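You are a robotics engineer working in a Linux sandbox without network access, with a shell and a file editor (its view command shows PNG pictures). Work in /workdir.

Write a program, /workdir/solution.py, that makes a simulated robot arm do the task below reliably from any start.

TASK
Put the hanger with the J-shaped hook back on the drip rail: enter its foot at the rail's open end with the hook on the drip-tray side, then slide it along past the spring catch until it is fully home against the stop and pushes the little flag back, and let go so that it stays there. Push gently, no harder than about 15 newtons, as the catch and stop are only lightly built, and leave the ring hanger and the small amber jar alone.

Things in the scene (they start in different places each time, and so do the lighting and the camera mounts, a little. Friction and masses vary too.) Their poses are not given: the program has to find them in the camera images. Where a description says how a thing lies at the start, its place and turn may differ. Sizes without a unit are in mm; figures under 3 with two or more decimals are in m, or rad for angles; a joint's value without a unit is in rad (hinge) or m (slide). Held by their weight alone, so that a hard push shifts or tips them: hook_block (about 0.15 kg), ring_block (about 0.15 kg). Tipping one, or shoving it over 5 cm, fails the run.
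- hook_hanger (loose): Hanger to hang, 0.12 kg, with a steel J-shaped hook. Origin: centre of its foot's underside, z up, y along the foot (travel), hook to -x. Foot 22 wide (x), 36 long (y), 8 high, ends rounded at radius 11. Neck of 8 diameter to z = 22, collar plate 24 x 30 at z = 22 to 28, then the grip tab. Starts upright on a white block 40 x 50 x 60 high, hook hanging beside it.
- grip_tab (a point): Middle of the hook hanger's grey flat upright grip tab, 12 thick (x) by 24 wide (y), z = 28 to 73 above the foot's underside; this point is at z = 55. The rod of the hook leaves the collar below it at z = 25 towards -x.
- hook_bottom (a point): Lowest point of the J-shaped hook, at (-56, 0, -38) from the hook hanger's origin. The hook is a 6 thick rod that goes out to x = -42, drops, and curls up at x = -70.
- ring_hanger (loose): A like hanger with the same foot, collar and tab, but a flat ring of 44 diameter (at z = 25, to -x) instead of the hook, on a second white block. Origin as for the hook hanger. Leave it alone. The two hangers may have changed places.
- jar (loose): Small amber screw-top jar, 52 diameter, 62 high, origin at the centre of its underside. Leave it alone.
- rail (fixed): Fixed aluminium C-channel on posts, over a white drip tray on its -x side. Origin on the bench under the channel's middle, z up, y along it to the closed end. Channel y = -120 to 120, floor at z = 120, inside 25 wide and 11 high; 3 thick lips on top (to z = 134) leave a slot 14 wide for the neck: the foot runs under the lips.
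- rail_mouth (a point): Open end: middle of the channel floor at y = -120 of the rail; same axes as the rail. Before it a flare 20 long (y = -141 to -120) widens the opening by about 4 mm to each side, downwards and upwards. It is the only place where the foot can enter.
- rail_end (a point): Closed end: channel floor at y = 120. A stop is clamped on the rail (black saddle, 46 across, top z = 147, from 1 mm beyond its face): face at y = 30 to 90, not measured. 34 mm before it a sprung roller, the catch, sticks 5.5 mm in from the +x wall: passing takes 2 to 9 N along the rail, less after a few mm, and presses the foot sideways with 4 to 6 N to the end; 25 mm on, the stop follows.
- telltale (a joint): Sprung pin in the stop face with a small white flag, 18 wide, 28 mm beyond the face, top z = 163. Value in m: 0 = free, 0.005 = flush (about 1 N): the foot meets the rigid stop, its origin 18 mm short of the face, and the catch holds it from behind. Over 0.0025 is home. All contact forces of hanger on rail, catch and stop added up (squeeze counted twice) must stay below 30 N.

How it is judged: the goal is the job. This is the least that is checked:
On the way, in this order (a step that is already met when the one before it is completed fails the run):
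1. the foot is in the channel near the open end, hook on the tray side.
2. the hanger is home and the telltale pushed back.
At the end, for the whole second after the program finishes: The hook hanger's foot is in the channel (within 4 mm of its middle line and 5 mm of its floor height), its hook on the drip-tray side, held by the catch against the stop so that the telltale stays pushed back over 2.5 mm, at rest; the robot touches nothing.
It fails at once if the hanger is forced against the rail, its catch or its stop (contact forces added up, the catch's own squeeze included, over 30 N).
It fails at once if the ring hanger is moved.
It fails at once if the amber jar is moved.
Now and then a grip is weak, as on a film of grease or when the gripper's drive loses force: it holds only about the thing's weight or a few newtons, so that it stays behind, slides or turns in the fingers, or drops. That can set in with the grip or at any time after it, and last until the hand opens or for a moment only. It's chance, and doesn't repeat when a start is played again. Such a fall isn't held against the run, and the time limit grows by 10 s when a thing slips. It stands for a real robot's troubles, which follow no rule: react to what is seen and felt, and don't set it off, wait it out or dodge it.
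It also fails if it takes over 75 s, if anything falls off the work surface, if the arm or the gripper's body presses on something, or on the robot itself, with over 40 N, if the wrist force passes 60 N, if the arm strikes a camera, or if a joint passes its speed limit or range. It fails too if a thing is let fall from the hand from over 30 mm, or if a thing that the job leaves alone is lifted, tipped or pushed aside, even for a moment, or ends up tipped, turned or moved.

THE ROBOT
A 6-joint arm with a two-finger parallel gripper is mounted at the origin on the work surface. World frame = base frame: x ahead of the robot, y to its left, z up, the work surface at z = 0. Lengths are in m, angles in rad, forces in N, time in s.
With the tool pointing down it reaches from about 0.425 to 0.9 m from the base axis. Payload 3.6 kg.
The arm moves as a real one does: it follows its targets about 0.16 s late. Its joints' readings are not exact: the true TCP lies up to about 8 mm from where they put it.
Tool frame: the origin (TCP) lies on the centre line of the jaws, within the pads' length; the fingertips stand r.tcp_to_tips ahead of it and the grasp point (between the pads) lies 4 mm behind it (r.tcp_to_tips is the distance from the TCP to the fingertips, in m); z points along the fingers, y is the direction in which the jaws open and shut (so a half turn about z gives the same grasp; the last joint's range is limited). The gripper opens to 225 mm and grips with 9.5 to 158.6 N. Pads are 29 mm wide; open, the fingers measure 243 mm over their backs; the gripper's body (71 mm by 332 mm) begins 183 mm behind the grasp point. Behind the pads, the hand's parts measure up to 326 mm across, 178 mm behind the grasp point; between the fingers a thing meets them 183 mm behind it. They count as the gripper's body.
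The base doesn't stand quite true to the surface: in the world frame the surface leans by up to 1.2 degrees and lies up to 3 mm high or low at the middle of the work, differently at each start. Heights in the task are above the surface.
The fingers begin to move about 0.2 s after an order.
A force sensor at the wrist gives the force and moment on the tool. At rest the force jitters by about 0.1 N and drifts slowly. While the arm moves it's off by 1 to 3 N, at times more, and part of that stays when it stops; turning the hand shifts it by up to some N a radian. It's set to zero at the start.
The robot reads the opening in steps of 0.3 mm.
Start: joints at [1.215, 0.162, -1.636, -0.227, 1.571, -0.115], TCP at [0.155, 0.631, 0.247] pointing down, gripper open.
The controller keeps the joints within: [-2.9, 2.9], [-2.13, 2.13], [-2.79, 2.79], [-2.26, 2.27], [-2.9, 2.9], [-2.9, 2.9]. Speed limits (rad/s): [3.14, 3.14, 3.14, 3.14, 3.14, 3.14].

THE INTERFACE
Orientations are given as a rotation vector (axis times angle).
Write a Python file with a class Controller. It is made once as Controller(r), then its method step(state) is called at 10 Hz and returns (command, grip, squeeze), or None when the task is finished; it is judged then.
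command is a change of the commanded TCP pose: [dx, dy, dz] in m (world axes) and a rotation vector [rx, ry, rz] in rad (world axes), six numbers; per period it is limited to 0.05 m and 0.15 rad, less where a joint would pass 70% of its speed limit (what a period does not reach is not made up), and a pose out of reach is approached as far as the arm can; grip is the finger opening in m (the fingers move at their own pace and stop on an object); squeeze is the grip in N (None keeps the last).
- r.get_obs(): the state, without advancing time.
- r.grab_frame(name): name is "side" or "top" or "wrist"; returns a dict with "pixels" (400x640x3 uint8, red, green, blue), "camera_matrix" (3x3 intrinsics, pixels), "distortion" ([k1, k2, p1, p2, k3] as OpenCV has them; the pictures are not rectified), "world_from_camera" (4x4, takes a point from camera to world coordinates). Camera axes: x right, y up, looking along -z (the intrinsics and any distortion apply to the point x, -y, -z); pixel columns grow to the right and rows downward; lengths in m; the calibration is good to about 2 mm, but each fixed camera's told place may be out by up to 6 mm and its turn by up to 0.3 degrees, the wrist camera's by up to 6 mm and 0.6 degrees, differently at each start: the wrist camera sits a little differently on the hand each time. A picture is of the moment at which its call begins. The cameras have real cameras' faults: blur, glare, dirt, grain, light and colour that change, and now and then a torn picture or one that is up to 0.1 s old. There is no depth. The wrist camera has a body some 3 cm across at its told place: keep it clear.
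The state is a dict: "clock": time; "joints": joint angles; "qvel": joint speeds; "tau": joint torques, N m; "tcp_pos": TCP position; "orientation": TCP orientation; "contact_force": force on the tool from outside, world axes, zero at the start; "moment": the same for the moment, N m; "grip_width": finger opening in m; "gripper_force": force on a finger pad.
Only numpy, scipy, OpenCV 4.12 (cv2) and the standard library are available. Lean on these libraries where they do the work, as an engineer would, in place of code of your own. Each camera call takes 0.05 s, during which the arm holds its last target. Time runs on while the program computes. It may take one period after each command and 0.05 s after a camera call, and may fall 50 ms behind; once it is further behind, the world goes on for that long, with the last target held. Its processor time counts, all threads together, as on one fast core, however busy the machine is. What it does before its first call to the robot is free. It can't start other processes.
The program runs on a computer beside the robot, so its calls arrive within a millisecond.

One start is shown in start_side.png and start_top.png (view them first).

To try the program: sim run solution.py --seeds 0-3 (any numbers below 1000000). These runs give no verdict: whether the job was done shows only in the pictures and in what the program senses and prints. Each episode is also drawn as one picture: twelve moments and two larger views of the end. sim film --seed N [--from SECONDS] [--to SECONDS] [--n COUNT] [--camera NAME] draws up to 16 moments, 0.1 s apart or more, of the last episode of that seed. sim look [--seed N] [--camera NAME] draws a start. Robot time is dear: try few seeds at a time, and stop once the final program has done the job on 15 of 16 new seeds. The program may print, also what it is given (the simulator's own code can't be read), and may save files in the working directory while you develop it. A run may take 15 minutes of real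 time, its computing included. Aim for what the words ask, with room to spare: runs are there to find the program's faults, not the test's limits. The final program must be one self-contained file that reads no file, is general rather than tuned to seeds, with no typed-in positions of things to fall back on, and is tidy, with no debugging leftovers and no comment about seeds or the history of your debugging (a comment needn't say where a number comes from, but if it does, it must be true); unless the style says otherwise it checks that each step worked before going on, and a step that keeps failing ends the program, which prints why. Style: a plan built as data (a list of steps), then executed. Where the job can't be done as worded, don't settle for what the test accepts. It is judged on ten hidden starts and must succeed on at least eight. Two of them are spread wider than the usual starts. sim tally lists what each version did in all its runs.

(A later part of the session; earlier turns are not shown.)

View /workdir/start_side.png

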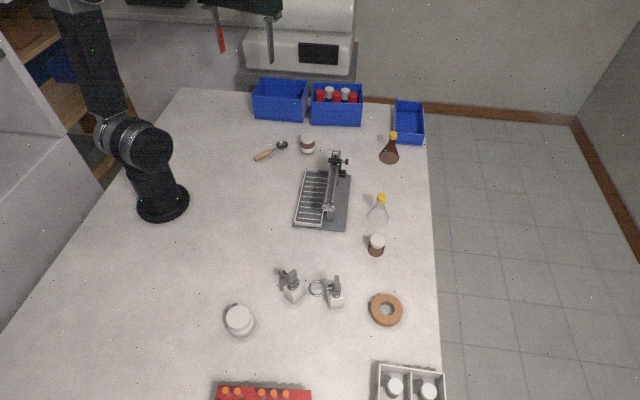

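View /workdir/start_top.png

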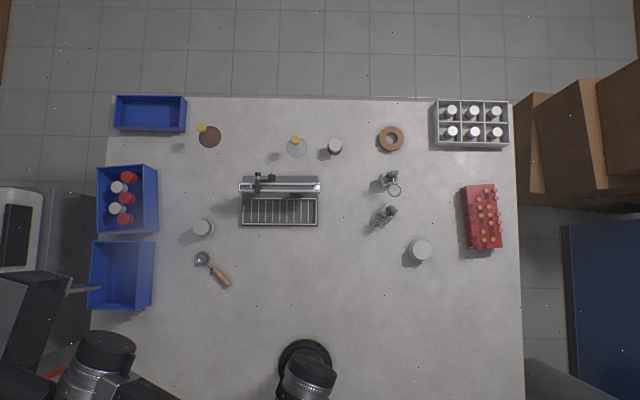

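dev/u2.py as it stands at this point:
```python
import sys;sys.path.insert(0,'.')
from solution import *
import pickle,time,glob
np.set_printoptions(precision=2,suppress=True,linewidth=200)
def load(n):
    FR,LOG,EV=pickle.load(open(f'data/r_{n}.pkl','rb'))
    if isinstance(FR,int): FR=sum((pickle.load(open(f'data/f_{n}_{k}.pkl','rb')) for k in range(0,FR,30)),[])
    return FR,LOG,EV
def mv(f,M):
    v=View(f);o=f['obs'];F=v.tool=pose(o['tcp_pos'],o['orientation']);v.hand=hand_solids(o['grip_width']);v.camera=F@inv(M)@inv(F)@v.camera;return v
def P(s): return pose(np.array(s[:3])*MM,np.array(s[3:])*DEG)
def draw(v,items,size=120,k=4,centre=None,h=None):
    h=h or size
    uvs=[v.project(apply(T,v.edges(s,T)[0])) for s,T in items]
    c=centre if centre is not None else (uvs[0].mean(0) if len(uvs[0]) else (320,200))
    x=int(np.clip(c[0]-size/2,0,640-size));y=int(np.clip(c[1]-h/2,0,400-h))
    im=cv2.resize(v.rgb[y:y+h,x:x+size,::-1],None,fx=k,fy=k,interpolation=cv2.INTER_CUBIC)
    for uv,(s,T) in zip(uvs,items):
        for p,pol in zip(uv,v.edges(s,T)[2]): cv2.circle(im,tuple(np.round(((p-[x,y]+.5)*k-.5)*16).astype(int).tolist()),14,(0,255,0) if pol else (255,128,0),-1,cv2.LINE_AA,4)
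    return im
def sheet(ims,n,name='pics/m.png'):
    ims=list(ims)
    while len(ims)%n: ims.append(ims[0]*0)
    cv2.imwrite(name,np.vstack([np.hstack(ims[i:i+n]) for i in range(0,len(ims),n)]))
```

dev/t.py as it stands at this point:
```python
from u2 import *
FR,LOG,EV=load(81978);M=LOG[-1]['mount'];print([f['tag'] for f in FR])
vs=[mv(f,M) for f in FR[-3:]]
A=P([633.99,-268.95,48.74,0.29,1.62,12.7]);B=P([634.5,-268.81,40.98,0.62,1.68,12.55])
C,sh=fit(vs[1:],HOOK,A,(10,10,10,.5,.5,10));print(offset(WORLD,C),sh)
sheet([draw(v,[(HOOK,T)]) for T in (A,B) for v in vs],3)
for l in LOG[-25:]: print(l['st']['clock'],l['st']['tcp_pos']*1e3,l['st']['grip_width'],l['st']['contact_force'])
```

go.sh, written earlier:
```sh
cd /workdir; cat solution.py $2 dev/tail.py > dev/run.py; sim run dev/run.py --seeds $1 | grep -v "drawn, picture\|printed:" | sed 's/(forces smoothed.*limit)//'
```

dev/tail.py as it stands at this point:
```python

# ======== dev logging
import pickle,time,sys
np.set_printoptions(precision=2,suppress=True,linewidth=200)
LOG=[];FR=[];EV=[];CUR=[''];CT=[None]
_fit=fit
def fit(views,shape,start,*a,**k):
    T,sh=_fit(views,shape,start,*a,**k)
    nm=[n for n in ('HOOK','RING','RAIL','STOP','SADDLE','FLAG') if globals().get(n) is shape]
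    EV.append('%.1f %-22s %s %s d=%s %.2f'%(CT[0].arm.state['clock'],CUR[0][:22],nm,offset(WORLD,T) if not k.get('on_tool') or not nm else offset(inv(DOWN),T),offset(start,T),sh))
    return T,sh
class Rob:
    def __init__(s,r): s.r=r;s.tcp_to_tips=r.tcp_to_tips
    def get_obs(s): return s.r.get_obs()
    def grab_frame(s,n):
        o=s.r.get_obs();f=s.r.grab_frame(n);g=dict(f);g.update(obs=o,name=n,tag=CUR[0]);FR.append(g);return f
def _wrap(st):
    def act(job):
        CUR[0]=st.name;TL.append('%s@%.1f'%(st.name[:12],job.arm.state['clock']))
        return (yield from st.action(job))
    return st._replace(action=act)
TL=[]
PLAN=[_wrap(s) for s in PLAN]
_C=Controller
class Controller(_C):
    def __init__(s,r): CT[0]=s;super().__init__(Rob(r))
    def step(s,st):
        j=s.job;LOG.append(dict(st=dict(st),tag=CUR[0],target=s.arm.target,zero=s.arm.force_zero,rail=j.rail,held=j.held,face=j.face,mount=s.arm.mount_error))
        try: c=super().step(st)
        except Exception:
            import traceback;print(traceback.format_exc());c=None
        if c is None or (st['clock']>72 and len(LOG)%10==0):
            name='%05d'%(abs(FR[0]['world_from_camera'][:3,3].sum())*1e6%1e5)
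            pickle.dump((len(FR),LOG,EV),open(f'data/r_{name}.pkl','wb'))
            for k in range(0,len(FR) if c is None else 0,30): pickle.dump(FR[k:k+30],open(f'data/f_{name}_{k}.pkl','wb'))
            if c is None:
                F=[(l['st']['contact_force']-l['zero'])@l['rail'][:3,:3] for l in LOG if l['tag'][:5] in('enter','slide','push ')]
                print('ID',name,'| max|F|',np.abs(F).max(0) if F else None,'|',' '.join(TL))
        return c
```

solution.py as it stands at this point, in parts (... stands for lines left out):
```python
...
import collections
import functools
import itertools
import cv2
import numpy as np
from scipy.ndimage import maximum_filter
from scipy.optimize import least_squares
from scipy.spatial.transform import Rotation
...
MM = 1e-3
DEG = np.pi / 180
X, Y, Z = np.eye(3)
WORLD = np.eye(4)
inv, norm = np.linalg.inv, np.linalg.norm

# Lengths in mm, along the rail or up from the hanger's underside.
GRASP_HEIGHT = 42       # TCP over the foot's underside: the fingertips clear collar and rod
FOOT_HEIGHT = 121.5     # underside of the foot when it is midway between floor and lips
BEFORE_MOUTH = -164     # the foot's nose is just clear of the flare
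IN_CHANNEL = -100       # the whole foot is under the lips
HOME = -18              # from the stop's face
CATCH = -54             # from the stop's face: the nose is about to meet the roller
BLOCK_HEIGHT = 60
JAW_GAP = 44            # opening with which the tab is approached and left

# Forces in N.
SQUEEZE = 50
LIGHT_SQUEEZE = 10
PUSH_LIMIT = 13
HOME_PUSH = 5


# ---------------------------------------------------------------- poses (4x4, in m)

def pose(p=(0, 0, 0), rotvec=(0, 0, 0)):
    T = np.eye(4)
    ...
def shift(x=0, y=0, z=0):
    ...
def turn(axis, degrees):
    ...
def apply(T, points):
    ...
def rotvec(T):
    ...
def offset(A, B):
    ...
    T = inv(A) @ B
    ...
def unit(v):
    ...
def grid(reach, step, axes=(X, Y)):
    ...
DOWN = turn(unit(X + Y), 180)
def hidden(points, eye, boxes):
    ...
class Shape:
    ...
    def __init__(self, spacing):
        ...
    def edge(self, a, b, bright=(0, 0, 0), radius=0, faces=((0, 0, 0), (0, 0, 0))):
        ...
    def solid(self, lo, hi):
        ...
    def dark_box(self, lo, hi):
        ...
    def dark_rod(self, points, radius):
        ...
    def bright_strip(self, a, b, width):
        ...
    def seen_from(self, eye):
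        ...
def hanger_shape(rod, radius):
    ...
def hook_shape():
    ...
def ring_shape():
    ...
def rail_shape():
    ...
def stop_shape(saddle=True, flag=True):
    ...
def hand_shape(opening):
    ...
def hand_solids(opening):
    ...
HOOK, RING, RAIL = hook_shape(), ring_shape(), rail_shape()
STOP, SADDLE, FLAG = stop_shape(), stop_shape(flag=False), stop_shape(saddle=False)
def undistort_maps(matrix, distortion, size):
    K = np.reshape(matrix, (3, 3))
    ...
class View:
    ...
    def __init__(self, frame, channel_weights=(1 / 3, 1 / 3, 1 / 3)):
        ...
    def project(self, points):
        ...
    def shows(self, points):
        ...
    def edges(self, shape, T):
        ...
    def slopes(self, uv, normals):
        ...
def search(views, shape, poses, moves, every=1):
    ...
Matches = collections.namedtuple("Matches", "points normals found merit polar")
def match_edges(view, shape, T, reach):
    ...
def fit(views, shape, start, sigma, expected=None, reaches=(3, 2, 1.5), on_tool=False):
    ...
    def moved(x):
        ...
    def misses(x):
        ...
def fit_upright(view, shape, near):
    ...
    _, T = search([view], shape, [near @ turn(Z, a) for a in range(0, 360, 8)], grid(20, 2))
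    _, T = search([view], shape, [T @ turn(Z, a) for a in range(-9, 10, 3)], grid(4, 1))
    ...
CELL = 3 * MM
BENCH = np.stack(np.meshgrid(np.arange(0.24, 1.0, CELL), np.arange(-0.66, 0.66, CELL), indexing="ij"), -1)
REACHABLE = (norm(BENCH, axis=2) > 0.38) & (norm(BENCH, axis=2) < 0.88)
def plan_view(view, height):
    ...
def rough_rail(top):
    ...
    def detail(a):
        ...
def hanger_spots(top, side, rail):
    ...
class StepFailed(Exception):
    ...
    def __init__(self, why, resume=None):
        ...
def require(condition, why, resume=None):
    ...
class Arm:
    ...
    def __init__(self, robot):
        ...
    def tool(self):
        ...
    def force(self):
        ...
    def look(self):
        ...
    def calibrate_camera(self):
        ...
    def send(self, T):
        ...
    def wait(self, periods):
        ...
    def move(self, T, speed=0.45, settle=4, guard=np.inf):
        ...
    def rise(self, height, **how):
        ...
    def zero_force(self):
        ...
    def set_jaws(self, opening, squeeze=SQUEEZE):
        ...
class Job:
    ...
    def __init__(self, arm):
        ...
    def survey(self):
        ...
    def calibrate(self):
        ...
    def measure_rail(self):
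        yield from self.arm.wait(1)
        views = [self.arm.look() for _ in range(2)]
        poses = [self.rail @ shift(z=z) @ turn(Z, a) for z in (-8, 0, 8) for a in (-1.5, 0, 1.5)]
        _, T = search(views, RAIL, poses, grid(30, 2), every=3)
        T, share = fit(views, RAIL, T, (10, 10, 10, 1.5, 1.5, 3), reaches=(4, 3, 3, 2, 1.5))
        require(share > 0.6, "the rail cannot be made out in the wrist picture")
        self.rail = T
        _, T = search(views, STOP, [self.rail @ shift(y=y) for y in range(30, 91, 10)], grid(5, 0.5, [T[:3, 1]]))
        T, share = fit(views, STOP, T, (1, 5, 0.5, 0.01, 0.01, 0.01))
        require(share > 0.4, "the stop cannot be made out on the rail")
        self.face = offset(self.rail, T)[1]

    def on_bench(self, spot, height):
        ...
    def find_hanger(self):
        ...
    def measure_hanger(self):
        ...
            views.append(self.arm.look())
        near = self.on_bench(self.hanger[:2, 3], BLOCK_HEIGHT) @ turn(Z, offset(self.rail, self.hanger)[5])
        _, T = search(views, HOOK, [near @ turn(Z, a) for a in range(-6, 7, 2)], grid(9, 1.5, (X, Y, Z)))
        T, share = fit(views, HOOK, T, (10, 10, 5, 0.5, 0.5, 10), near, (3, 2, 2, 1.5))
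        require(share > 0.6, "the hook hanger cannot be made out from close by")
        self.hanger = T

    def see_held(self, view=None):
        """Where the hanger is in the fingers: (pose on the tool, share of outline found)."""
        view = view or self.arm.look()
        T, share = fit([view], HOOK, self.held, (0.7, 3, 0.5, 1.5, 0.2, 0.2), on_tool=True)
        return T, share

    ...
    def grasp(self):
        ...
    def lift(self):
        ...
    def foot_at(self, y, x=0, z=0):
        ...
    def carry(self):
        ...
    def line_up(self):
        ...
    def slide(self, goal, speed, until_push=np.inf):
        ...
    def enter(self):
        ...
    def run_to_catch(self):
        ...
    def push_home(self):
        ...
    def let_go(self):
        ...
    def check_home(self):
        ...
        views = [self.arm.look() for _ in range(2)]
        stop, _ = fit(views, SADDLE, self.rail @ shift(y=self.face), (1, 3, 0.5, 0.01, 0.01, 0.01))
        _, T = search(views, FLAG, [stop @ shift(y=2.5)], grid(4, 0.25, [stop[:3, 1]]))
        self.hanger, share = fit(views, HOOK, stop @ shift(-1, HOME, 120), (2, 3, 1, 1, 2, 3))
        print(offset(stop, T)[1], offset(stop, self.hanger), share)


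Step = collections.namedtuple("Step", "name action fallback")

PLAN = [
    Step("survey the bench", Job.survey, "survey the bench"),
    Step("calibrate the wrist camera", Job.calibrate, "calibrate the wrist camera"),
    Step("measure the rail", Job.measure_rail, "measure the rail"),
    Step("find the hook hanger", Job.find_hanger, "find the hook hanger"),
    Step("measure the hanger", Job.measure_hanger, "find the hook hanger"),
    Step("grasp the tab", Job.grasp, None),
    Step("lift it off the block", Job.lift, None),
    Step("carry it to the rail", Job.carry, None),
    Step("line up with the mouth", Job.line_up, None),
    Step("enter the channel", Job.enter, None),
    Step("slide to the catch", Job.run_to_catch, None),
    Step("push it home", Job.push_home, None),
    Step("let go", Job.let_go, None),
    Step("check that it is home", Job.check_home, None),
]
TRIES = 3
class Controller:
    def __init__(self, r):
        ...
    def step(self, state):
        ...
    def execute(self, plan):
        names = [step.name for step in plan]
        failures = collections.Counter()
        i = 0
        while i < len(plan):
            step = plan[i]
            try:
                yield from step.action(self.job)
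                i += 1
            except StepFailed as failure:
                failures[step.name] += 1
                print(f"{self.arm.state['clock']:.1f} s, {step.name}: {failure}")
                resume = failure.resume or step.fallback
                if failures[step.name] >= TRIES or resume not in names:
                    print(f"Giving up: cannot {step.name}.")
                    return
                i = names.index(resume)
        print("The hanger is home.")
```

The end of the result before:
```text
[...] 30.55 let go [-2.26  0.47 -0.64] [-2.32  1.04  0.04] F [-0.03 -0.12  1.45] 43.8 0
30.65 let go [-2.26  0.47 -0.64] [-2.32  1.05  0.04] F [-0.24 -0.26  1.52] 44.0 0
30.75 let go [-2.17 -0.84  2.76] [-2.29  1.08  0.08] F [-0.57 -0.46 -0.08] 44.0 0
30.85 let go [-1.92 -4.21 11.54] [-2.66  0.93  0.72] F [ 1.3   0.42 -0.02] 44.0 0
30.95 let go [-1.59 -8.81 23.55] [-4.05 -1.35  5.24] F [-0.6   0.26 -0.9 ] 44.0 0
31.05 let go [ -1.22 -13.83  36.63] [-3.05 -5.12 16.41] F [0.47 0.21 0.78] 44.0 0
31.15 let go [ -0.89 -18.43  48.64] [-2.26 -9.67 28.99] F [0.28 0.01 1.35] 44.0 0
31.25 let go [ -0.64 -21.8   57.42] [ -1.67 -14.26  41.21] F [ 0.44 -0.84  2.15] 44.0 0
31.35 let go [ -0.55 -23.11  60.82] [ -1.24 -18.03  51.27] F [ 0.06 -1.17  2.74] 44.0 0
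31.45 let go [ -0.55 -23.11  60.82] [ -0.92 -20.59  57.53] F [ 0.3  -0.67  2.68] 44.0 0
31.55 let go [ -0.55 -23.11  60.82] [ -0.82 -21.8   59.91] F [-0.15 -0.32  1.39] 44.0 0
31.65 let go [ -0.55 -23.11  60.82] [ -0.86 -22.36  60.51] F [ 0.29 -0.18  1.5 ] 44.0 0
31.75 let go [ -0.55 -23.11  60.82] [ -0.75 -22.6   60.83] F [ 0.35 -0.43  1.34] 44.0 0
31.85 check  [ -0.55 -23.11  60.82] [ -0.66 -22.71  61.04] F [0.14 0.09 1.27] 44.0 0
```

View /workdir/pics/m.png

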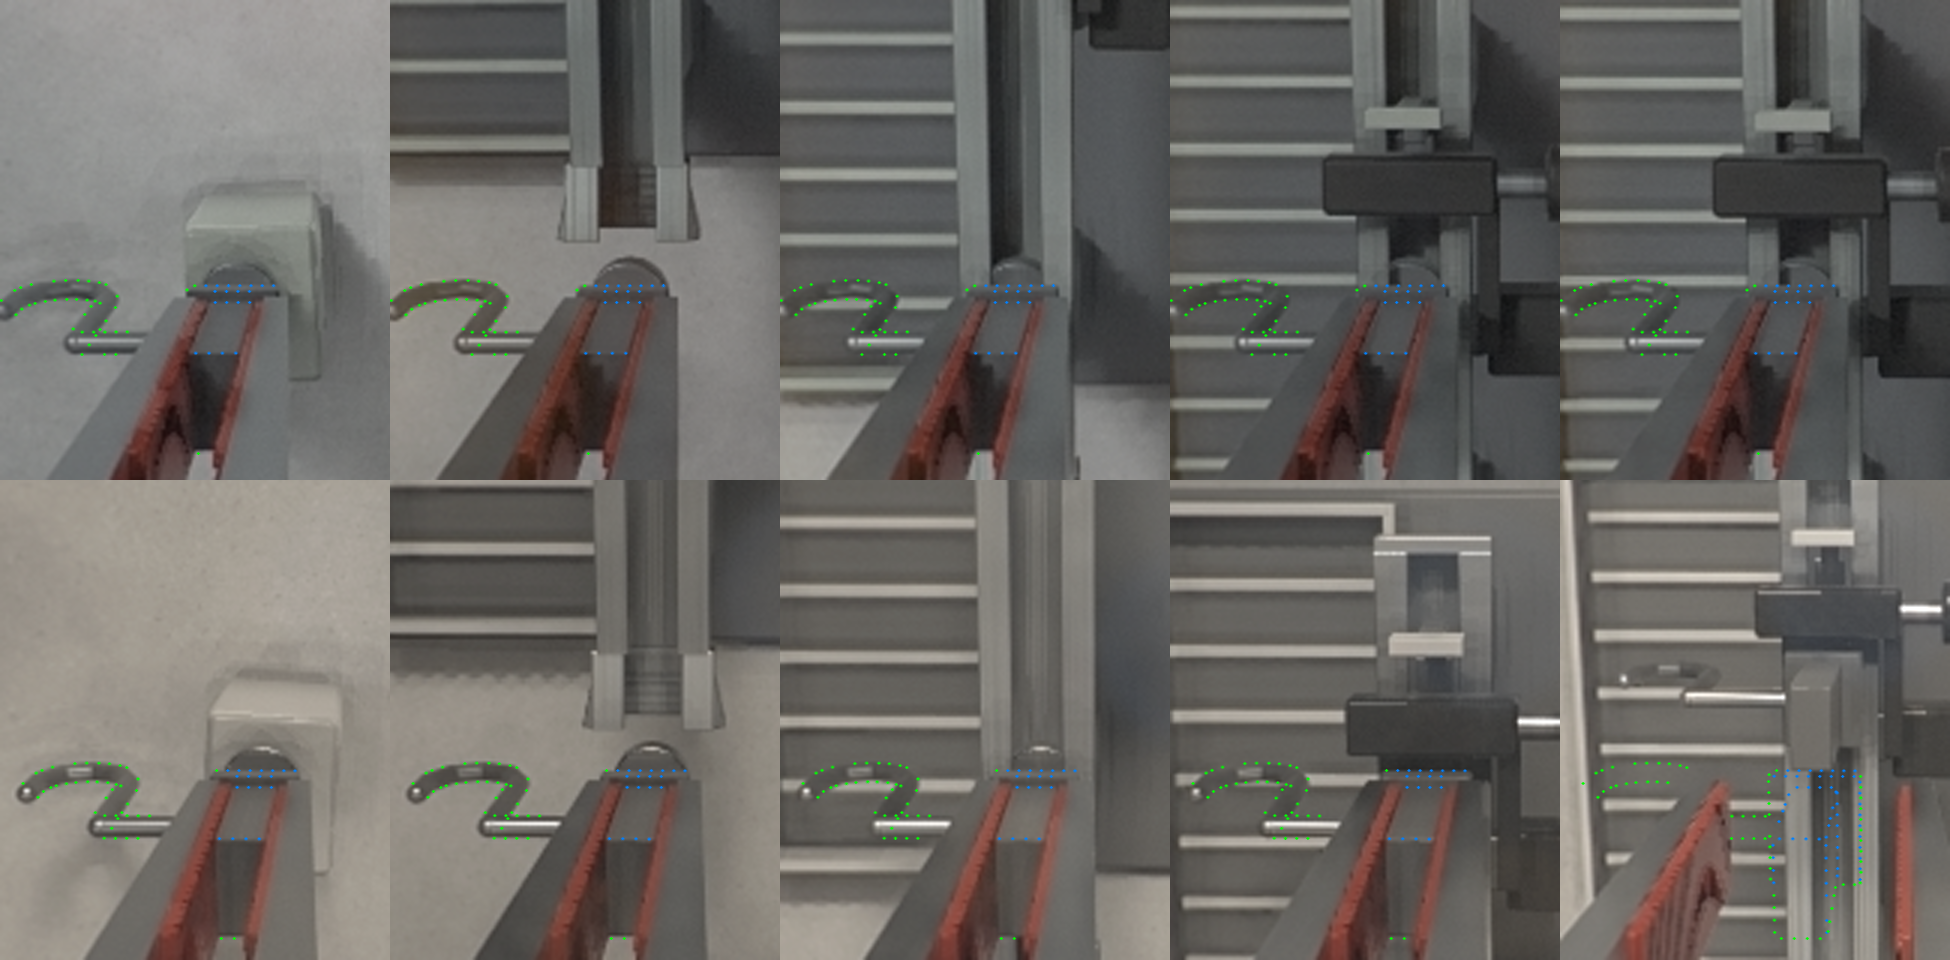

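```bash
cd /workdir; cat > dev/t.py <<'E'
from u2 import *
for n in (81978,62644):
    FR,LOG,EV=load(n);M=LOG[-1]['mount'];H=LOG[-1]['held'];R=LOG[-1]['rail']
    for f in [f for f in FR if f['tag'][:4] in('gras','lift','line')]:
        v=mv(f,M)
        for sg in ((.01,3,5,2,.1,.1),):
            T,sh=fit([v],HOOK,inv(shift(z=42)@DOWN),sg,on_tool=True,reaches=(3,2,2,2,1.5));print(f['tag'][:5],offset(inv(DOWN),T),round(sh,2))
    for f in [f for f in FR if f['tag'][:4] in('ente','slid','push')][::5]:
        v=mv(f,M);T,sh=fit([v],RAIL,R,(3,5,3,.3,.3,.3));foot=v.tool@H
        print(f['tag'][:5],offset(R,foot)[:3],offset(T,foot)[:3]-offset(R,foot)[:3],offset(R,T)[3:],round(sh,2))
E
python3 dev/t.py
```

```text
grasp [ -0.    -0.27 -40.96   0.18  -0.03  -0.01] 0.78
lift  [ -0.    -0.22 -40.86   0.16  -0.04  -0.01] 0.79
line  [ -0.    -0.16 -40.44   0.23  -0.03  -0.02] 0.79
line  [ -0.    -0.24 -40.79   0.22  -0.01  -0.02] 0.8
enter [   0.07 -164.06  122.01] [-0.03  0.13 -0.39] [ 0.01 -0.   -0.02] 0.98
enter [   0.45 -151.6   121.57] [0.05 0.5  0.3 ] [ 0.19 -0.02 -0.03] 0.95
enter [   0.97 -139.45  122.52] [0.06 0.65 0.24] [ 0.27  0.03 -0.06] 0.96
enter [   0.2  -126.59  122.03] [0.09 0.54 0.33] [ 0.2   0.03 -0.05] 0.98
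enter [   0.2  -114.01  122.01] [0.08 0.8  0.23] [ 0.34  0.06 -0.1 ] 0.93
enter [   0.14 -101.75  122.  ] [0.07 0.38 0.26] [ 0.12  0.1  -0.07] 0.94
slide [  0.12 -80.34 121.93] [0.17 1.06 1.53] [ 0.56  0.13 -0.11] 0.93
slide [  0.12 -55.69 121.81] [0.09 0.39 0.09] [ 0.15  0.16 -0.16] 0.93
slide [  0.18 -31.28 121.7 ] [0.07 0.2  0.39] [ 0.04  0.2  -0.15] 0.92
push  [ -0.34  -6.92 121.51] [0.01 0.32 0.6 ] [ 0.1   0.25 -0.18] 0.92
push  [ -0.72  -1.35 121.43] [0.06 0.39 0.74] [ 0.09  0.23 -0.2 ] 0.9
push  [ -1.03   2.98 121.35] [0.06 0.27 0.63] [ 0.02  0.24 -0.2 ] 0.95
push  [ -1.76   7.57 121.1 ] [0.2  0.23 0.67] [-0.01  0.16 -0.2 ] 0.93
push  [ -2.09  12.86 121.14] [0.43 0.04 0.43] [-0.09  0.03 -0.19] 0.9
grasp [ -0.    -0.73 -41.5    0.19   0.04  -0.02] 0.76
lift  [ -0.    -0.71 -41.36   0.19   0.04  -0.02] 0.76
line  [ -0.    -0.68 -41.33   0.23   0.05  -0.02] 0.78
line  [ -0.    -0.67 -41.33   0.22   0.05  -0.02] 0.78
enter [   0.07 -163.78  122.05] [-0.09  0.54  1.02] [ 0.28 -0.01  0.04] 0.96
enter [  -2.34 -151.47  119.75] [-0.01  0.72  0.93] [ 0.36 -0.01  0.03] 0.95
enter [  -0.06 -138.91  121.95] [0.08 0.51 1.82] [ 0.34 -0.01  0.05] 0.95
enter [   0.09 -126.49  122.04] [0.08 0.55 0.63] [0.26 0.01 0.02] 0.95
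enter [   0.15 -114.07  122.06] [0.16 0.37 0.54] [0.12 0.01 0.  ] 0.92
enter [  -0.01 -101.73  121.98] [0.23 0.63 0.51] [ 0.24  0.02 -0.02] 0.94
slide [ -0.01 -80.32 121.99] [0.24 0.41 0.36] [0.13 0.   0.02] 0.93
slide [  0.07 -55.43 122.03] [0.28 0.15 0.31] [-0.02  0.02  0.03] 0.92
slide [  0.23 -30.2  122.14] [0.39 0.49 0.99] [ 0.1   0.06 -0.01] 0.92
slide [  0.3   -5.28 122.11] [0.35 0.75 0.93] [ 0.16  0.08 -0.07] 0.92
push  [  0.27  12.11 121.87] [0.39 0.48 1.32] [-0.04  0.12 -0.06] 0.95
push  [ -0.34  15.95 121.85] [0.52 0.36 1.71] [-0.09  0.08 -0.03] 0.93
push  [ -1.01  20.12 121.94] [0.59 0.44 1.63] [-0.07  0.06 -0.06] 0.91
push  [ -1.63  24.62 122.03] [0.36 0.25 1.45] [-0.16  0.15 -0.04] 0.96
push  [ -2.21  29.28 122.03] [0.66 0.35 1.58] [-0.14  0.01 -0.06] 0.94
push  [ -2.39  33.52 121.99] [0.17 0.35 1.57] [-0.14  0.23 -0.06] 0.97
push  [ -2.43  38.12 121.4 ] [0.41 0.25 1.32] [-0.19  0.1  -0.08] 0.91
push  [ -2.39  42.07 121.35] [0.6  0.28 1.56] [-0.19  0.04 -0.04] 0.9
push  [ -2.36  44.07 121.31] [0.76 0.51 1.52] [-0.09 -0.04 -0.09] 0.91
push  [ -2.32  45.9  121.3 ] [0.58 0.25 1.5 ] [-0.22  0.04 -0.07] 0.92
```

```bash
cd /workdir; cat > dev/kin.py <<'E'
from u2 import *
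def fk(q,p,s=(1,1,1,1,1,1)):
    h,a,b,c,d,e,b2,a2,c2=p
    T=pose(rotvec=Z*q[0])@shift(0,d,h)@pose(rotvec=Y*q[1])@shift(a2,0,a)@pose(rotvec=-Y*q[2])@shift(b2,0,b)@pose(rotvec=Y*q[3])@shift(c2,0,c)@pose(rotvec=Z*(q[4]-np.pi/2)*s[0])
    return T
if __name__=='__main__':
    fr,log=pickle.load(open('data/p1.pkl','rb'))
    Q=np.array([l[0]['joints'] for l in log[::3]]);TT=[pose(l[0]['tcp_pos'],l[0]['orientation']) for l in log[::3]]
    # product of exponentials about the start pose
    q0=Q[0];T0=TT[0]
    def poe(q,x):
        T=np.eye(4)
        for i in range(6):
            w=unit(x[6*i:6*i+3]);p=x[6*i+3:6*i+6];T=T@pose(p)@pose(rotvec=w*(q[i]-q0[i]))@pose(-p)
        return T@T0
    r=np.array([np.cos(q0[0]),np.sin(q0[0]),0]);t=np.cross(Z,r);best=None
    for s5 in (1,-1):
        x0=np.r_[Z,0,0,0,t,0,0,.15,-t,.1*r+.6*Z,t,.55*r+.55*Z,s5*r,.65*r+.55*Z,-Z,T0[:3,3]]
        f=lambda x:np.r_[np.concatenate([offset(poe(q,x),T) for q,T in zip(Q,TT)]),(x-x0)*.01]
        o=least_squares(f,x0,max_nfev=25);print(np.abs(o.fun).max())
        if best is None or o.cost<best.cost:best=o
    print(best.x.reshape(6,6));pickle.dump((best.x,q0,T0),open('data/poe.pkl','wb'))
E
python3 dev/kin.py
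cat > dev/kin2.py <<'E'
from u2 import *
x,q0,T0=pickle.load(open('data/poe.pkl','rb'))
def fk(q):
    T=np.eye(4)
    for i in range(6):
        w=unit(x[6*i:6*i+3]);p=x[6*i+3:6*i+6];T=T@pose(p)@pose(rotvec=w*(q[i]-q0[i]))@pose(-p)
    return T@T0
def jac(q):
    T=fk(q);J=[]
    for i in range(6):
        U=fk(q+1e-5*np.eye(6)[i]);J.append(np.r_[U[:3,3]-T[:3,3],rotvec(U@inv(T))]/1e-5)
    return np.array(J).T
def tq(l):
    s=l['st'];T=pose(s['tcp_pos'],s['orientation']);U=l['target']
    return s['joints']+np.linalg.solve(jac(s['joints']),np.r_[U[:3,3]-T[:3,3],rotvec(U@inv(T))])
if __name__=='__main__':
  for n,a,b in ((62644,14.2,17.5),(81978,21.5,27.5)):
    FR,LOG,EV=load(n);L=[l for l in LOG if a<l['st']['clock']<b];qq=L[0]['st']['joints']
    for l in L:
        s=l['st'];print('%.2f'%s['clock'],(tq(l)-qq)[:4]*1e3,(s['joints']-qq)[:4]*1e3,s['qvel'][:4]*1e3,s['tau'][:4])
  print(jac(qq)[:3])
E
python3 dev/kin2.py
```

```text
0.0013602735252401855
1.9394027319053486
[[ 0.   -0.    1.   -0.    0.   -0.  ]
 [-0.94  0.35  0.    0.    0.    0.28]
 [ 0.94 -0.35 -0.    0.02  0.06  0.7 ]
 [-0.94  0.35  0.    0.14  0.38  0.63]
 [ 0.35  0.94 -0.    0.16  0.64  0.63]
 [-0.   -0.   -1.    0.15  0.63  0.25]]
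14.30 [-0.59  2.38 -3.84 -6.19] [0. 0. 0. 0.] [ -4.82   6.14  -8.22 -17.78] [-13.42  -5.25  22.6  -18.5 ]
14.40 [ -1.29   6.29 -10.33 -17.17] [-0.51  1.25 -2.03 -3.56] [ -7.39  19.49 -34.18 -62.37] [-13.73  -4.57  22.03 -18.66]
14.50 [ -1.99  10.33 -16.77 -28.22] [ -1.15   4.21  -6.84 -11.7 ] [ -5.84  34.8  -57.32 -96.57] [-13.47  -5.27  22.29 -18.7 ]
14.60 [ -2.31  12.27 -19.64 -33.29] [ -1.86   7.91 -12.72 -21.42] [ -5.03  33.08 -53.86 -88.33] [-13.36  -6.63  23.09 -18.46]
14.70 [ -2.31  12.32 -19.62 -33.32] [ -2.34  10.5  -16.79 -28.22] [ -3.38  17.79 -27.2  -43.98] [-13.42  -7.06  23.23 -18.28]
14.80 [ -2.31  12.33 -19.62 -33.32] [ -2.49  11.42 -18.23 -30.86] [ -1.84   4.37  -6.18 -13.08] [-13.45  -6.52  22.92 -18.4 ]
14.90 [ -2.31  12.33 -19.62 -33.32] [ -2.51  11.59 -18.51 -31.57] [-0.95 -1.12 -0.01 -3.98] [-13.49  -6.19  22.79 -18.38]
15.00 [ -2.31  12.33 -19.62 -33.32] [ -2.51  11.6  -18.55 -31.73] [-0.84  0.42 -0.79  0.73] [-13.58  -6.16  22.69 -18.3 ]
15.10 [ -2.31  12.33 -19.62 -33.32] [ -2.49  11.58 -18.58 -31.74] [-0.26  1.03 -1.5   0.84] [-13.47  -6.13  22.73 -18.3 ]
15.20 [  2.66  13.23 -18.75 -33.42] [ -2.52  11.59 -18.59 -31.73] [ 0.05 -0.01 -0.97 -1.29] [ -4.4   -4.04  23.56 -18.32]
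15.35 [  7.64  14.14 -17.88 -33.51] [ -2.02  12.32 -18.59 -31.72] [21.67 10.66 -1.    1.39] [ 13.67  -6.26  27.06 -18.45]
15.50 [ 12.6   15.11 -16.94 -33.61] [  3.54  13.48 -18.58 -31.72] [45.3   6.47  0.21  1.48] [ 13.23  -6.1   32.46 -18.7 ]
15.65 [ 17.57  16.13 -15.95 -33.7 ] [ 10.12  14.41 -18.59 -31.73] [41.87  6.21  2.03  1.91] [ 13.02  -6.16  39.74 -19.11]
15.80 [ 22.53  17.16 -14.95 -33.79] [ 16.13  15.34 -18.58 -31.74] [35.87  5.23 -0.86 -2.14] [ 13.02  -6.19  49.14 -19.61]
15.95 [ 27.48  18.23 -13.94 -33.9 ] [ 21.53  16.37 -18.42 -32.63] [33.47  6.13 14.36 -0.56] [ 12.92  -7.37  57.66 -18.21]
16.10 [ 32.42  19.32 -12.89 -34.01] [ 26.61  17.39 -15.14 -32.63] [30.93  5.28 18.65  1.56] [ 13.04  -6.23  55.47 -17.93]
16.25 [ 37.36  20.44 -11.82 -34.12] [ 31.56  18.47 -12.91 -32.64] [30.2   7.27 10.68 -0.59] [ 13.03  -6.52  55.66 -17.91]
16.40 [ 42.3   21.59 -10.72 -34.23] [ 36.49  19.59 -11.35 -32.63] [30.72  6.59 10.04  2.72] [ 13.06  -6.49  55.67 -17.97]
16.55 [ 47.23  22.76  -9.6  -34.34] [ 41.4   20.74 -10.02 -32.62] [32.58  6.75  9.69  1.76] [ 12.98  -6.56  55.69 -18.22]
16.70 [ 52.15  23.96  -8.45 -34.45] [ 46.34  21.9   -8.81 -32.62] [31.4   6.23  9.02  1.74] [ 13.03  -6.67  55.71 -18.52]
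16.85 [ 57.07  25.19  -7.27 -34.56] [ 51.26  23.11  -7.64 -32.63] [31.88  9.51  6.37 -0.58] [ 13.01  -6.71  55.69 -18.92]
17.00 [ 61.98  26.44  -6.07 -34.67] [ 56.18  24.34  -6.47 -32.62] [31.64  7.07  8.75 -0.28] [ 13.14  -6.78  55.66 -19.4 ]
17.15 [ 66.88  27.73  -4.83 -34.79] [ 61.09  25.57  -5.23 -33.56] [30.57  7.65  6.82 -3.24] [ 13.11  -6.8   55.52 -18.11]
17.30 [ 71.78  29.04  -3.58 -34.9 ] [ 65.98  26.86  -4.02 -33.56] [31.44  7.71  9.44  0.33] [ 13.02  -6.94  55.77 -18.16]
17.45 [ 76.67  30.38  -2.29 -35.02] [ 70.9   28.19  -2.8  -33.57] [31.54  7.88  9.36 -0.22] [ 13.07  -7.06  55.65 -18.08]
21.52 [11.19 -1.19 -2.58 -1.74] [0. 0. 0. 0.] [62.22 -6.52 -6.98  2.03] [ 14.08 -60.56  23.93  -5.29]
21.67 [20.83 -2.24 -3.45 -1.55] [ 9.61 -1.2  -0.97  0.29] [61.55 -5.08 -6.3   0.06] [ 14.11 -60.63  24.07  -5.42]
21.82 [30.51 -3.17 -4.21 -1.39] [19.22 -2.3  -1.83  0.46] [61.96 -5.26 -6.32  0.74] [ 14.19 -60.83  24.29  -5.59]
21.97 [40.22 -3.97 -4.9  -1.29] [28.91 -3.24 -2.64  0.6 ] [63.21 -7.02 -4.48  2.06] [ 14.21 -61.    24.53  -5.51]
22.12 [49.38 -4.54 -5.53 -1.36] [38.55 -4.05 -3.32  0.68] [60.34 -3.33 -3.42 -0.81] [ 14.11 -60.86  24.54  -5.68]
22.27 [58.49 -5.01 -6.08 -1.45] [47.81 -4.69 -3.91  0.66] [57.79 -2.93 -2.86  1.1 ] [ 14.16 -60.67  24.45  -5.88]
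22.42 [67.99 -5.41 -6.51 -1.48] [56.99 -5.25 -4.4   0.68] [59.44 -1.52 -0.89  0.86] [ 14.06 -60.28  24.1   -6.17]
22.57 [77.78 -5.74 -6.79 -1.46] [66.43 -5.68 -4.78  0.65] [62.59 -2.37 -3.21 -0.49] [ 14.1  -59.9   23.81  -6.42]
22.72 [87.59 -5.98 -6.91 -1.35] [76.16 -6.03 -5.08  0.65] [62.97 -3.42 -0.28  1.37] [ 13.93 -59.73  23.66  -6.78]
22.87 [97.42 -6.1  -6.89 -1.23] [85.95 -6.26 -5.26  0.64] [62.65  0.06 -1.43 -3.03] [ 13.96 -59.5   23.59  -6.73]
23.02 [107.27  -6.1   -6.78  -1.13] [95.79 -6.37 -5.32  0.65] [61.87 -0.34  0.2  -1.41] [ 13.99 -59.48  23.63  -6.75]
23.17 [117.12  -5.97  -6.56  -1.07] [105.62  -6.36  -5.31   0.64] [63.92  0.77  0.21 -0.68] [ 13.89 -59.1   24.06  -6.61]
23.32 [126.99  -5.73  -6.23  -1.01] [115.45  -6.38  -5.34   0.63] [63.44  0.2   0.51 -0.43] [ 13.75 -57.61  25.19  -6.56]
23.47 [136.87  -5.36  -5.8   -0.97] [125.33  -6.37  -5.32   0.63] [65.4   2.1   1.75 -0.09] [ 13.85 -54.81  27.11  -6.41]
23.62 [145.13  -4.93  -5.34  -0.95] [135.06  -6.37  -5.31   0.65] [58.56  0.21  0.22  0.49] [ 13.43 -50.28  29.9   -6.28]
23.77 [147.51  -4.75  -5.15  -0.96] [143.19  -6.38  -5.31   0.64] [34.77 -1.18  1.68 -1.59] [ 12.36 -44.65  33.36  -6.21]
23.92 [149.88  -4.6   -5.    -0.95] [146.71  -6.39  -5.33   0.67] [16.08 -0.55 -1.31  0.7 ] [ 13.96 -39.3   36.82  -6.12]
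24.07 [152.15  -4.52  -4.9   -0.95] [148.8   -6.39  -5.34   0.7 ] [14.   -0.11 -0.27  1.5 ] [ 15.24 -36.04  38.89  -5.98]
24.22 [153.75  -4.67  -5.    -0.9 ] [151.03  -6.38  -5.37   0.72] [12.74  0.74 -1.4   1.62] [ 14.81 -35.9   39.01  -6.06]
24.37 [155.41  -4.84  -5.13  -0.86] [152.81  -6.38  -5.35   0.71] [ 9.58 -0.47  1.25  0.26] [ 14.8  -36.92  38.68  -5.98]
24.52 [157.07  -5.02  -5.25  -0.82] [154.51  -6.39  -5.34   0.7 ] [10.52  0.72 -0.53  1.07] [ 14.65 -38.09  38.42  -5.87]
24.67 [158.77  -5.2   -5.39  -0.77] [156.2   -6.38  -5.36   0.72] [10.75 -0.25  0.08  0.8 ] [ 14.55 -39.27  37.86  -5.93]
24.82 [160.44  -5.4   -5.53  -0.72] [157.93  -6.37  -5.37   0.71] [10.29 -0.52  0.83 -0.31] [ 14.33 -40.36  37.43  -5.79]
24.97 [162.12  -5.61  -5.69  -0.67] [159.65  -6.4   -5.35   0.71] [12.23  0.13  0.54  0.46] [ 14.18 -41.83  36.99  -5.65]
25.12 [163.84  -5.81  -5.83  -0.62] [161.36  -6.39  -5.36   0.71] [11.3   0.62  2.04  0.45] [ 14.14 -43.15  36.41  -5.65]
25.27 [165.56  -6.01  -5.98  -0.57] [163.11  -6.36  -5.39   0.71] [10.13 -1.01 -0.25 -1.28] [ 13.83 -44.32  35.89  -5.63]
25.42 [167.32  -6.21  -6.12  -0.52] [164.86  -6.38  -5.37   1.56] [11.   -1.19 -0.75  1.06] [ 13.73 -45.71  35.43  -6.88]
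25.57 [169.08  -6.42  -6.27  -0.47] [166.67  -6.36  -5.37   1.62] [12.43  0.53  0.46  1.17] [ 13.74 -46.89  34.86  -6.78]
25.72 [170.91  -6.6   -6.4   -0.42] [168.45  -6.39  -5.36   1.67] [11.39 -0.04 -0.41 -1.63] [ 13.53 -48.25  34.42  -6.8 ]
25.87 [172.79  -6.77  -6.52  -0.38] [170.3   -6.37  -5.35   1.71] [13.68 -0.43 -0.8  -0.19] [ 13.2  -49.32  33.99  -6.79]
26.02 [174.68  -6.93  -6.62  -0.33] [172.19  -6.39  -5.35   1.7 ] [12.28  0.9  -1.    1.31] [ 13.35 -51.5   33.81  -7.01]
26.17 [176.72  -7.    -6.66  -0.3 ] [174.06  -6.39  -5.34   1.69] [11.45 -0.51 -1.37 -1.86] [ 13.78 -55.34  33.87  -7.34]
26.32 [179.08  -6.87  -6.52  -0.3 ] [176.08  -6.39  -5.31   1.65] [14.13 -2.15  0.73  1.28] [ 14.19 -58.73  34.    -7.52]
26.47 [181.46  -6.63  -6.29  -0.32] [178.34  -6.4   -5.29   1.61] [14.15  0.37 -1.19  0.41] [ 14.48 -61.03  34.7   -7.84]
26.62 [183.72  -6.33  -6.01  -0.34] [180.7   -6.39  -5.27   1.59] [15.37 -0.19 -0.89 -0.14] [ 14.82 -62.04  35.99  -8.13]
26.77 [185.39  -5.81  -5.55  -0.41] [182.86  -6.4   -5.26   1.54] [13.88 -1.43  2.09 -3.02] [ 15.11 -59.69  37.01  -8.19]
26.92 [186.52  -5.1   -4.94  -0.52] [184.53  -6.39  -5.22   1.51] [ 8.61  0.9   0.64 -0.04] [ 15.38 -55.88  38.74  -8.27]
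27.07 [187.18  -4.24  -4.21  -0.65] [185.7   -6.41  -5.24   1.48] [ 6.45 -0.32  1.05 -0.37] [ 15.57 -50.99  40.79  -8.38]
27.22 [187.7   -3.24  -3.37  -0.81] [186.43  -6.39  -5.21   1.47] [ 4.43 -0.24  0.39 -0.78] [ 15.72 -45.25  43.29  -8.69]
27.37 [188.23  -2.15  -2.45  -0.98] [186.95  -6.42  -5.22   1.44] [ 3.22 -0.92 -2.38 -0.89] [ 15.87 -38.45  46.13  -8.93]
[[-0.09 -0.12  0.55 -0.38 -0.01  0.  ]
 [ 0.5  -0.    0.02 -0.01  0.38  0.  ]
 [-0.   -0.5   0.54 -0.23  0.    0.  ]]
```

```bash
cd /workdir; python3 - <<'E'
s=open('solution.py').read()
def rep(a,b):
    global s
    assert s.count(a)>=1,a
    s=s.replace(a,b)
rep('''        self.face = offset(self.rail, T)[1]
''','''        self.face = offset(self.rail, T)[1]
        self.arm.target = self.arm.tool
''')
i=s.index('    def see_held');j=s.index('Step = collections')
s=s[:i]+'''    def see_held(self, wide=False):
        """Where the hanger is in the fingers: (pose on the tool, share of outline found). It is
        centred by the jaws, but can have slid down or along them and turned about their axis."""
        view = self.arm.look()
        sigma = (0.05, 3, 2, 2, 0.05, 0.05)
        best = fit([view], HOOK, self.held, sigma, on_tool=True)
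        if best[1] > 0.7:
            return best
        was = view.tool @ self.held
        for drop in (0, 8, 16, 24, 32) if wide else (0,):
            poses = [was @ shift(z=50 - drop) @ turn(X, a) @ shift(z=-50) for a in range(-12, 13, 4)]
            _, T = search([view], HOOK, poses, grid(14, 1, [was[:3, 1]]))
            other = fit([view], HOOK, inv(view.tool) @ T, (0.05, 3, 4, 3, 0.05, 0.05), on_tool=True)
            if other[1] > best[1] + 0.08:
                best = other
        return best

    def has_slipped(self, seen):
        _, along, up, tilt, _, _ = np.abs(offset(self.held, seen))
        return along > 2 or up > 3 or tilt > 2.5

    # ---- handling

    def shut_on_tab(self, hanger):
        """Grip the tab of a hanger expected at that pose, and see how it sits in the fingers."""
        arm = self.arm
        yield from arm.set_jaws(0)
        require(abs(arm.state["grip_width"] / MM - 12) < 2, "the fingers did not shut on the tab")
        arm.carrying = True
        _, along, up = offset(hanger, arm.tool)[:3]
        self.held = inv(shift(0, along, up) @ DOWN)
        self.held, share = self.see_held()
        require(share > 0.35, "the hanger is not seen between the fingers")

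    def grasp(self):
        yield from self.arm.move(self.hanger @ shift(z=82) @ DOWN, settle=0)
        yield from self.arm.move(self.hanger @ shift(z=GRASP_HEIGHT) @ DOWN, speed=0.1, guard=4)
        yield from self.shut_on_tab(self.hanger)

    def lift(self):
        yield from self.arm.move(self.hanger @ shift(z=15) @ inv(self.held), speed=0.1, settle=3)
        seen, share = self.see_held(wide=True)
        if self.has_slipped(seen):
            self.held = seen
            raise StepFailed("the hanger slid in the fingers")
        require(share > 0.4, "the hanger is not seen between the fingers")

    def put_back(self):
        """Stand the hanger on its block again, to take it afresh."""
        yield from self.arm.move(self.hanger @ inv(self.held), speed=0.05, settle=3)
        yield from self.arm.set_jaws(JAW_GAP)

    def open_hand(self):
        yield from self.arm.set_jaws(JAW_GAP)

    def foot_at(self, y, x=0, z=0):
        """The tool pose that holds the foot on the channel's middle line at y, or (x, z) off it."""
        return self.rail @ shift(x, y, FOOT_HEIGHT + z) @ inv(self.held)

    def foot(self):
        """Where the foot is now: mm across, along, and above the channel's middle line."""
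        return offset(self.rail @ shift(z=FOOT_HEIGHT), self.arm.tool @ self.held)[:3]

    def carry(self):
        over = self.foot_at(BEFORE_MOUTH - 3, z=70)
        yield from self.arm.rise(over[2, 3], speed=0.25, settle=0)
        yield from self.arm.move(over, speed=0.3, settle=0)
        yield from self.arm.move(self.foot_at(BEFORE_MOUTH - 3, z=10), speed=0.15, guard=5)

    def line_up(self):
        """Measure rail and hanger from the same place, so that the arm's own errors cancel."""
        views = [self.arm.look() for _ in range(2)]
        T, share = fit(views, RAIL, self.rail, (3, 3, 1, 0.1, 0.2, 0.2))
        require(share > 0.5, "the rail's mouth cannot be made out")
        self.rail = T
        seen, share = self.see_held(wide=True)
        require(share > 0.4, "the hanger is not seen between the fingers")
        if self.has_slipped(seen):
            print("The hanger has slipped in the fingers; allowing for it.")
        self.held = seen
        yield from self.arm.move(self.foot_at(BEFORE_MOUTH), speed=0.1, guard=5, settle=1)
        yield from self.arm.zero_force()
        self.line, self.bias, self.along = np.zeros(3), np.zeros(3), BEFORE_MOUTH

    def slide(self, goal, speed, until_push=np.inf):
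        """Move the foot along the rail to y = goal at up to speed (mm per period). Returns whether
        a push of until_push stopped it on the way.

        A joint that reverses sticks for a while and takes the foot off its line, so the advance
        waits while the foot is astray. In contact the arm does not close that error by itself,
        so a bias is built up on the command. Side forces move the line itself."""
        arm, slips, across = self.arm, 0, np.array([1, 0, 1])
        for _ in range(120):
            force, foot = arm.force @ self.rail[:3, :3], self.foot()
            if -force[1] > until_push:
                return True
            if self.along >= goal:
                return False
            require(norm(force) < PUSH_LIMIT, "the foot is stuck")
            catch_force = 6 if foot[1] > self.face + CATCH - 3 else 0
            rubbing = across * (force - np.clip(force, (-1.2 - catch_force, 0, -2), (1.2, 0, 2)))
            self.line = self.line + np.clip(0.05 * rubbing, -0.2, 0.2)
            astray = across * (foot - self.line)
            if norm(force) > 3.5:
                self.bias = np.clip(self.bias - 0.35 * (astray - np.clip(astray, -0.2, 0.2)), -7, 7)
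            else:
                self.bias = 0.6 * self.bias
            leeway = 1.3 + 0.15 * max(0, IN_CHANNEL - 38 - foot[1])
            pace = np.clip(min(1.6 * (1 - norm(astray) / leeway), 1 - norm(rubbing) / 4), 0.05, 1)
            self.along = min(goal, self.along + speed * pace)
            x, _, z = self.line + self.bias - 0.4 * astray
            yield from arm.send(self.foot_at(self.along, x, z))
            seen, share = self.see_held()
            slips = slips + 1 if share > 0.35 and self.has_slipped(seen) else 0
            if slips == 2:
                self.held = seen
                raise StepFailed("the hanger slid in the fingers")
        raise StepFailed("the foot does not get on")

    def enter(self):
        yield from self.slide(IN_CHANNEL, 3.5)

    def back_out(self):
        """Draw the foot back to before the mouth."""
        yield from self.arm.move(pose(self.rail[:3, 1] * (BEFORE_MOUTH - 3 - self.foot()[1]) * MM) @ self.arm.tool,
                                 speed=0.05)

    def run_to_catch(self):
        yield from self.slide(self.face + CATCH, 5)

    def pass_catch(self):
        yield from self.slide(self.face + HOME - 2, 1.5)

    def push_home(self):
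        yield from self.arm.wait(1)
        drag = -self.arm.force @ self.rail[:3, 1]
        stopped = yield from self.slide(self.face + HOME + 5, 0.3, until_push=np.clip(drag, 1, 4) + HOME_PUSH)
        require(stopped, "the stop was not felt")
        yield from self.arm.wait(2)

    def regrasp(self):
        """With the foot in the channel the hanger stands by itself: let go and take it again."""
        arm, y = self.arm, min(self.foot()[1], self.face + HOME)
        standing = self.rail @ shift(self.line[0], y - 2, 120)
        yield from arm.set_jaws(JAW_GAP)
        yield from arm.move(standing @ shift(z=GRASP_HEIGHT) @ DOWN, speed=0.1, guard=6, settle=5)
        yield from arm.zero_force()
        yield from self.shut_on_tab(standing)
        self.bias, self.along = np.zeros(3), self.foot()[1]

    def let_go(self):
        yield from self.arm.set_jaws(JAW_GAP)
        yield from self.arm.move(self.rail @ shift(0, self.face + HOME, 210) @ DOWN, speed=0.2, settle=0)
        yield from self.arm.move(self.rail @ shift(0, self.face - 60, 225) @ DOWN, speed=0.2)

    def check_home(self):
        yield from self.arm.wait(1)
        views = [self.arm.look() for _ in range(2)]
        rail, _ = fit(views, RAIL, self.rail, (3, 3, 1, 0.1, 0.2, 0.2))
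        stop, _ = fit(views, SADDLE, rail @ shift(y=self.face), (0.3, 0.5, 0.3, 0.01, 0.01, 0.01))
        _, flag = search(views, FLAG, [stop @ shift(y=2.5)], grid(5, 0.25, [stop[:3, 1]]))
        pushed = offset(stop, flag)[1]
        print(f"The flag stands {pushed:.1f} mm back.")
        require(pushed > 3.5, "the flag is not pushed back")


'''+s[j:]
i=s.index('Step = collections');j=s.index('TRIES = ')
s=s[:i]+'''# A step that works is followed by the next in the list, or by the one named in `then`; a step
# that fails is followed by its fallback.
Step = collections.namedtuple("Step", "name action fallback then", defaults=[None])
DONE = "done"

PLAN = [
    Step("survey the bench", Job.survey, "survey the bench"),
    Step("calibrate the wrist camera", Job.calibrate, "calibrate the wrist camera"),
    Step("measure the rail", Job.measure_rail, "measure the rail"),
    Step("find the hook hanger", Job.find_hanger, "find the hook hanger"),
    Step("measure the hanger", Job.measure_hanger, "find the hook hanger"),
    Step("grasp the tab", Job.grasp, "open the hand"),
    Step("lift it off the block", Job.lift, "put it back on the block"),
    Step("carry it to the rail", Job.carry, None),
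    Step("line up with the mouth", Job.line_up, "line up with the mouth"),
    Step("enter the channel", Job.enter, "back out of the mouth"),
    Step("slide to the catch", Job.run_to_catch, "regrasp in the rail"),
    Step("pass the catch", Job.pass_catch, "regrasp in the rail"),
    Step("push it home", Job.push_home, "regrasp in the rail"),
    Step("let go", Job.let_go, None),
    Step("check that it is home", Job.check_home, None, then=DONE),
    # Reached only after a failure.
    Step("open the hand", Job.open_hand, None, then="measure the hanger"),
    Step("put it back on the block", Job.put_back, None, then="measure the hanger"),
    Step("back out of the mouth", Job.back_out, None, then="line up with the mouth"),
    Step("regrasp in the rail", Job.regrasp, "regrasp in the rail", then="slide to the catch"),
]
'''+s[j:]
rep('''        while i < len(plan):
''','''        while True:
''')
rep('''                i += 1
''','''                if step.then == DONE:
                    break
                i = names.index(step.then) if step.then else i + 1
''')
rep("HOME_PUSH = 5","HOME_PUSH = 2.5");rep("LIGHT_SQUEEZE = 10\n","")
rep("CATCH = -54 ","CATCH = -56 ")
open('solution.py','w').write(s)
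s=open('dev/tail.py').read()
rep("face=j.face,","face=j.face,line=getattr(j,'line',0*X),bias=getattr(j,'bias',0*X),")
rep("if l['tag'][:5] in('enter','slide','push ')]","if l['tag'][:5] in('enter','slide','push ','pass ')]")
rep("np.abs(F).max(0) if F else None","(np.min(F,0),np.max(F,0),LOG[-1]['line']) if F else None")
rep("st.name[:12]","st.name[:6]")
open('dev/tail.py','w').write(s)
s=open('dev/show.py').read()
rep("'F',","l['line'][::2],l['bias'][::2],'F',")
open('dev/show.py','w').write(s)
E
rm data/f_* data/r_*; bash dev/go.sh 1-4
```

```text
seed 1: ran (31.81 s, 0.86 s of it while the program computed)
  peaks : {'wrist_N': 7.85, 'joint_speed': 0.4}
    The flag stands 5.0 mm back.
    The hanger is home.
    ID 81978 | max|F| (array([-5.43, -5.79, -0.93]), array([0.99, 0.24, 1.28]), array([0., 0., 0.])) | survey@0.0 calibr@0.6 measur@3.0 find t@3.2 measur@6.5 grasp @9.1 lift i@11.1 carry @12.0 line u@15.6 enter @16.6 slide @19.5 pass t@22.4 push i@26.6 let go@28.0 check @30.3
seed 2: ran (32.21 s, 0.61 s of it while the program computed)
  peaks : {'wrist_N': 19.93, 'joint_speed': 0.28}
    18.9 s, slide to the catch: the hanger slid in the fingers
    21.8 s, slide to the catch: the hanger slid in the fingers
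    24.7 s, regrasp in the rail: the fingers did not shut on the tab
    27.8 s, regrasp in the rail: the fingers did not shut on the tab
    30.9 s, regrasp in the rail: the fingers did not shut on the tab
    Giving up: cannot regrasp in the rail.
    ID 62644 | max|F| (array([ -0.37,  -3.42, -10.57]), array([2.19, 8.  , 2.07]), array([0., 0., 0.])) | survey@0.0 calibr@0.6 measur@3.3 find t@3.5 measur@5.2 grasp @7.7 lift i@9.8 carry @10.6 line u@14.0 enter @14.9 slide @18.0 regras@18.9 slide @21.5 regras@21.8 regras@24.7 regras@27.8
seed 3: ran (31.58 s, 1.98 s of it while the program computed)
  peaks : {'wrist_N': 4.29, 'joint_speed': 0.49}
    11.9 s, measure the hanger: the hook hanger cannot be made out from close by
    21.0 s, measure the hanger: the hook hanger cannot be made out from close by
    30.1 s, measure the hanger: the hook hanger cannot be made out from close by
    Giving up: cannot measure the hanger.
    ID 43403 | max|F| None | survey@0.0 calibr@0.6 measur@3.1 find t@3.3 measur@7.9 find t@11.9 measur@17.0 find t@21.0 measur@26.1
seed 4: ran (31.06 s, 0.71 s of it while the program computed)
  peaks : {'wrist_N': 7.98, 'joint_speed': 0.39}
    The flag stands 5.2 mm back.
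    The hanger is home.
    ID 72354 | max|F| (array([-6.05, -5.3 , -0.49]), array([0.2 , 1.07, 4.24]), array([0.  , 0.  , 0.48])) | survey@0.0 calibr@0.6 measur@3.5 find t@3.7 measur@5.2 grasp @8.0 lift i@10.1 carry @10.9 line u@14.3 enter @15.3 slide @18.6 pass t@21.9 push i@25.8 let go@27.2 check @29.5
4 run
```

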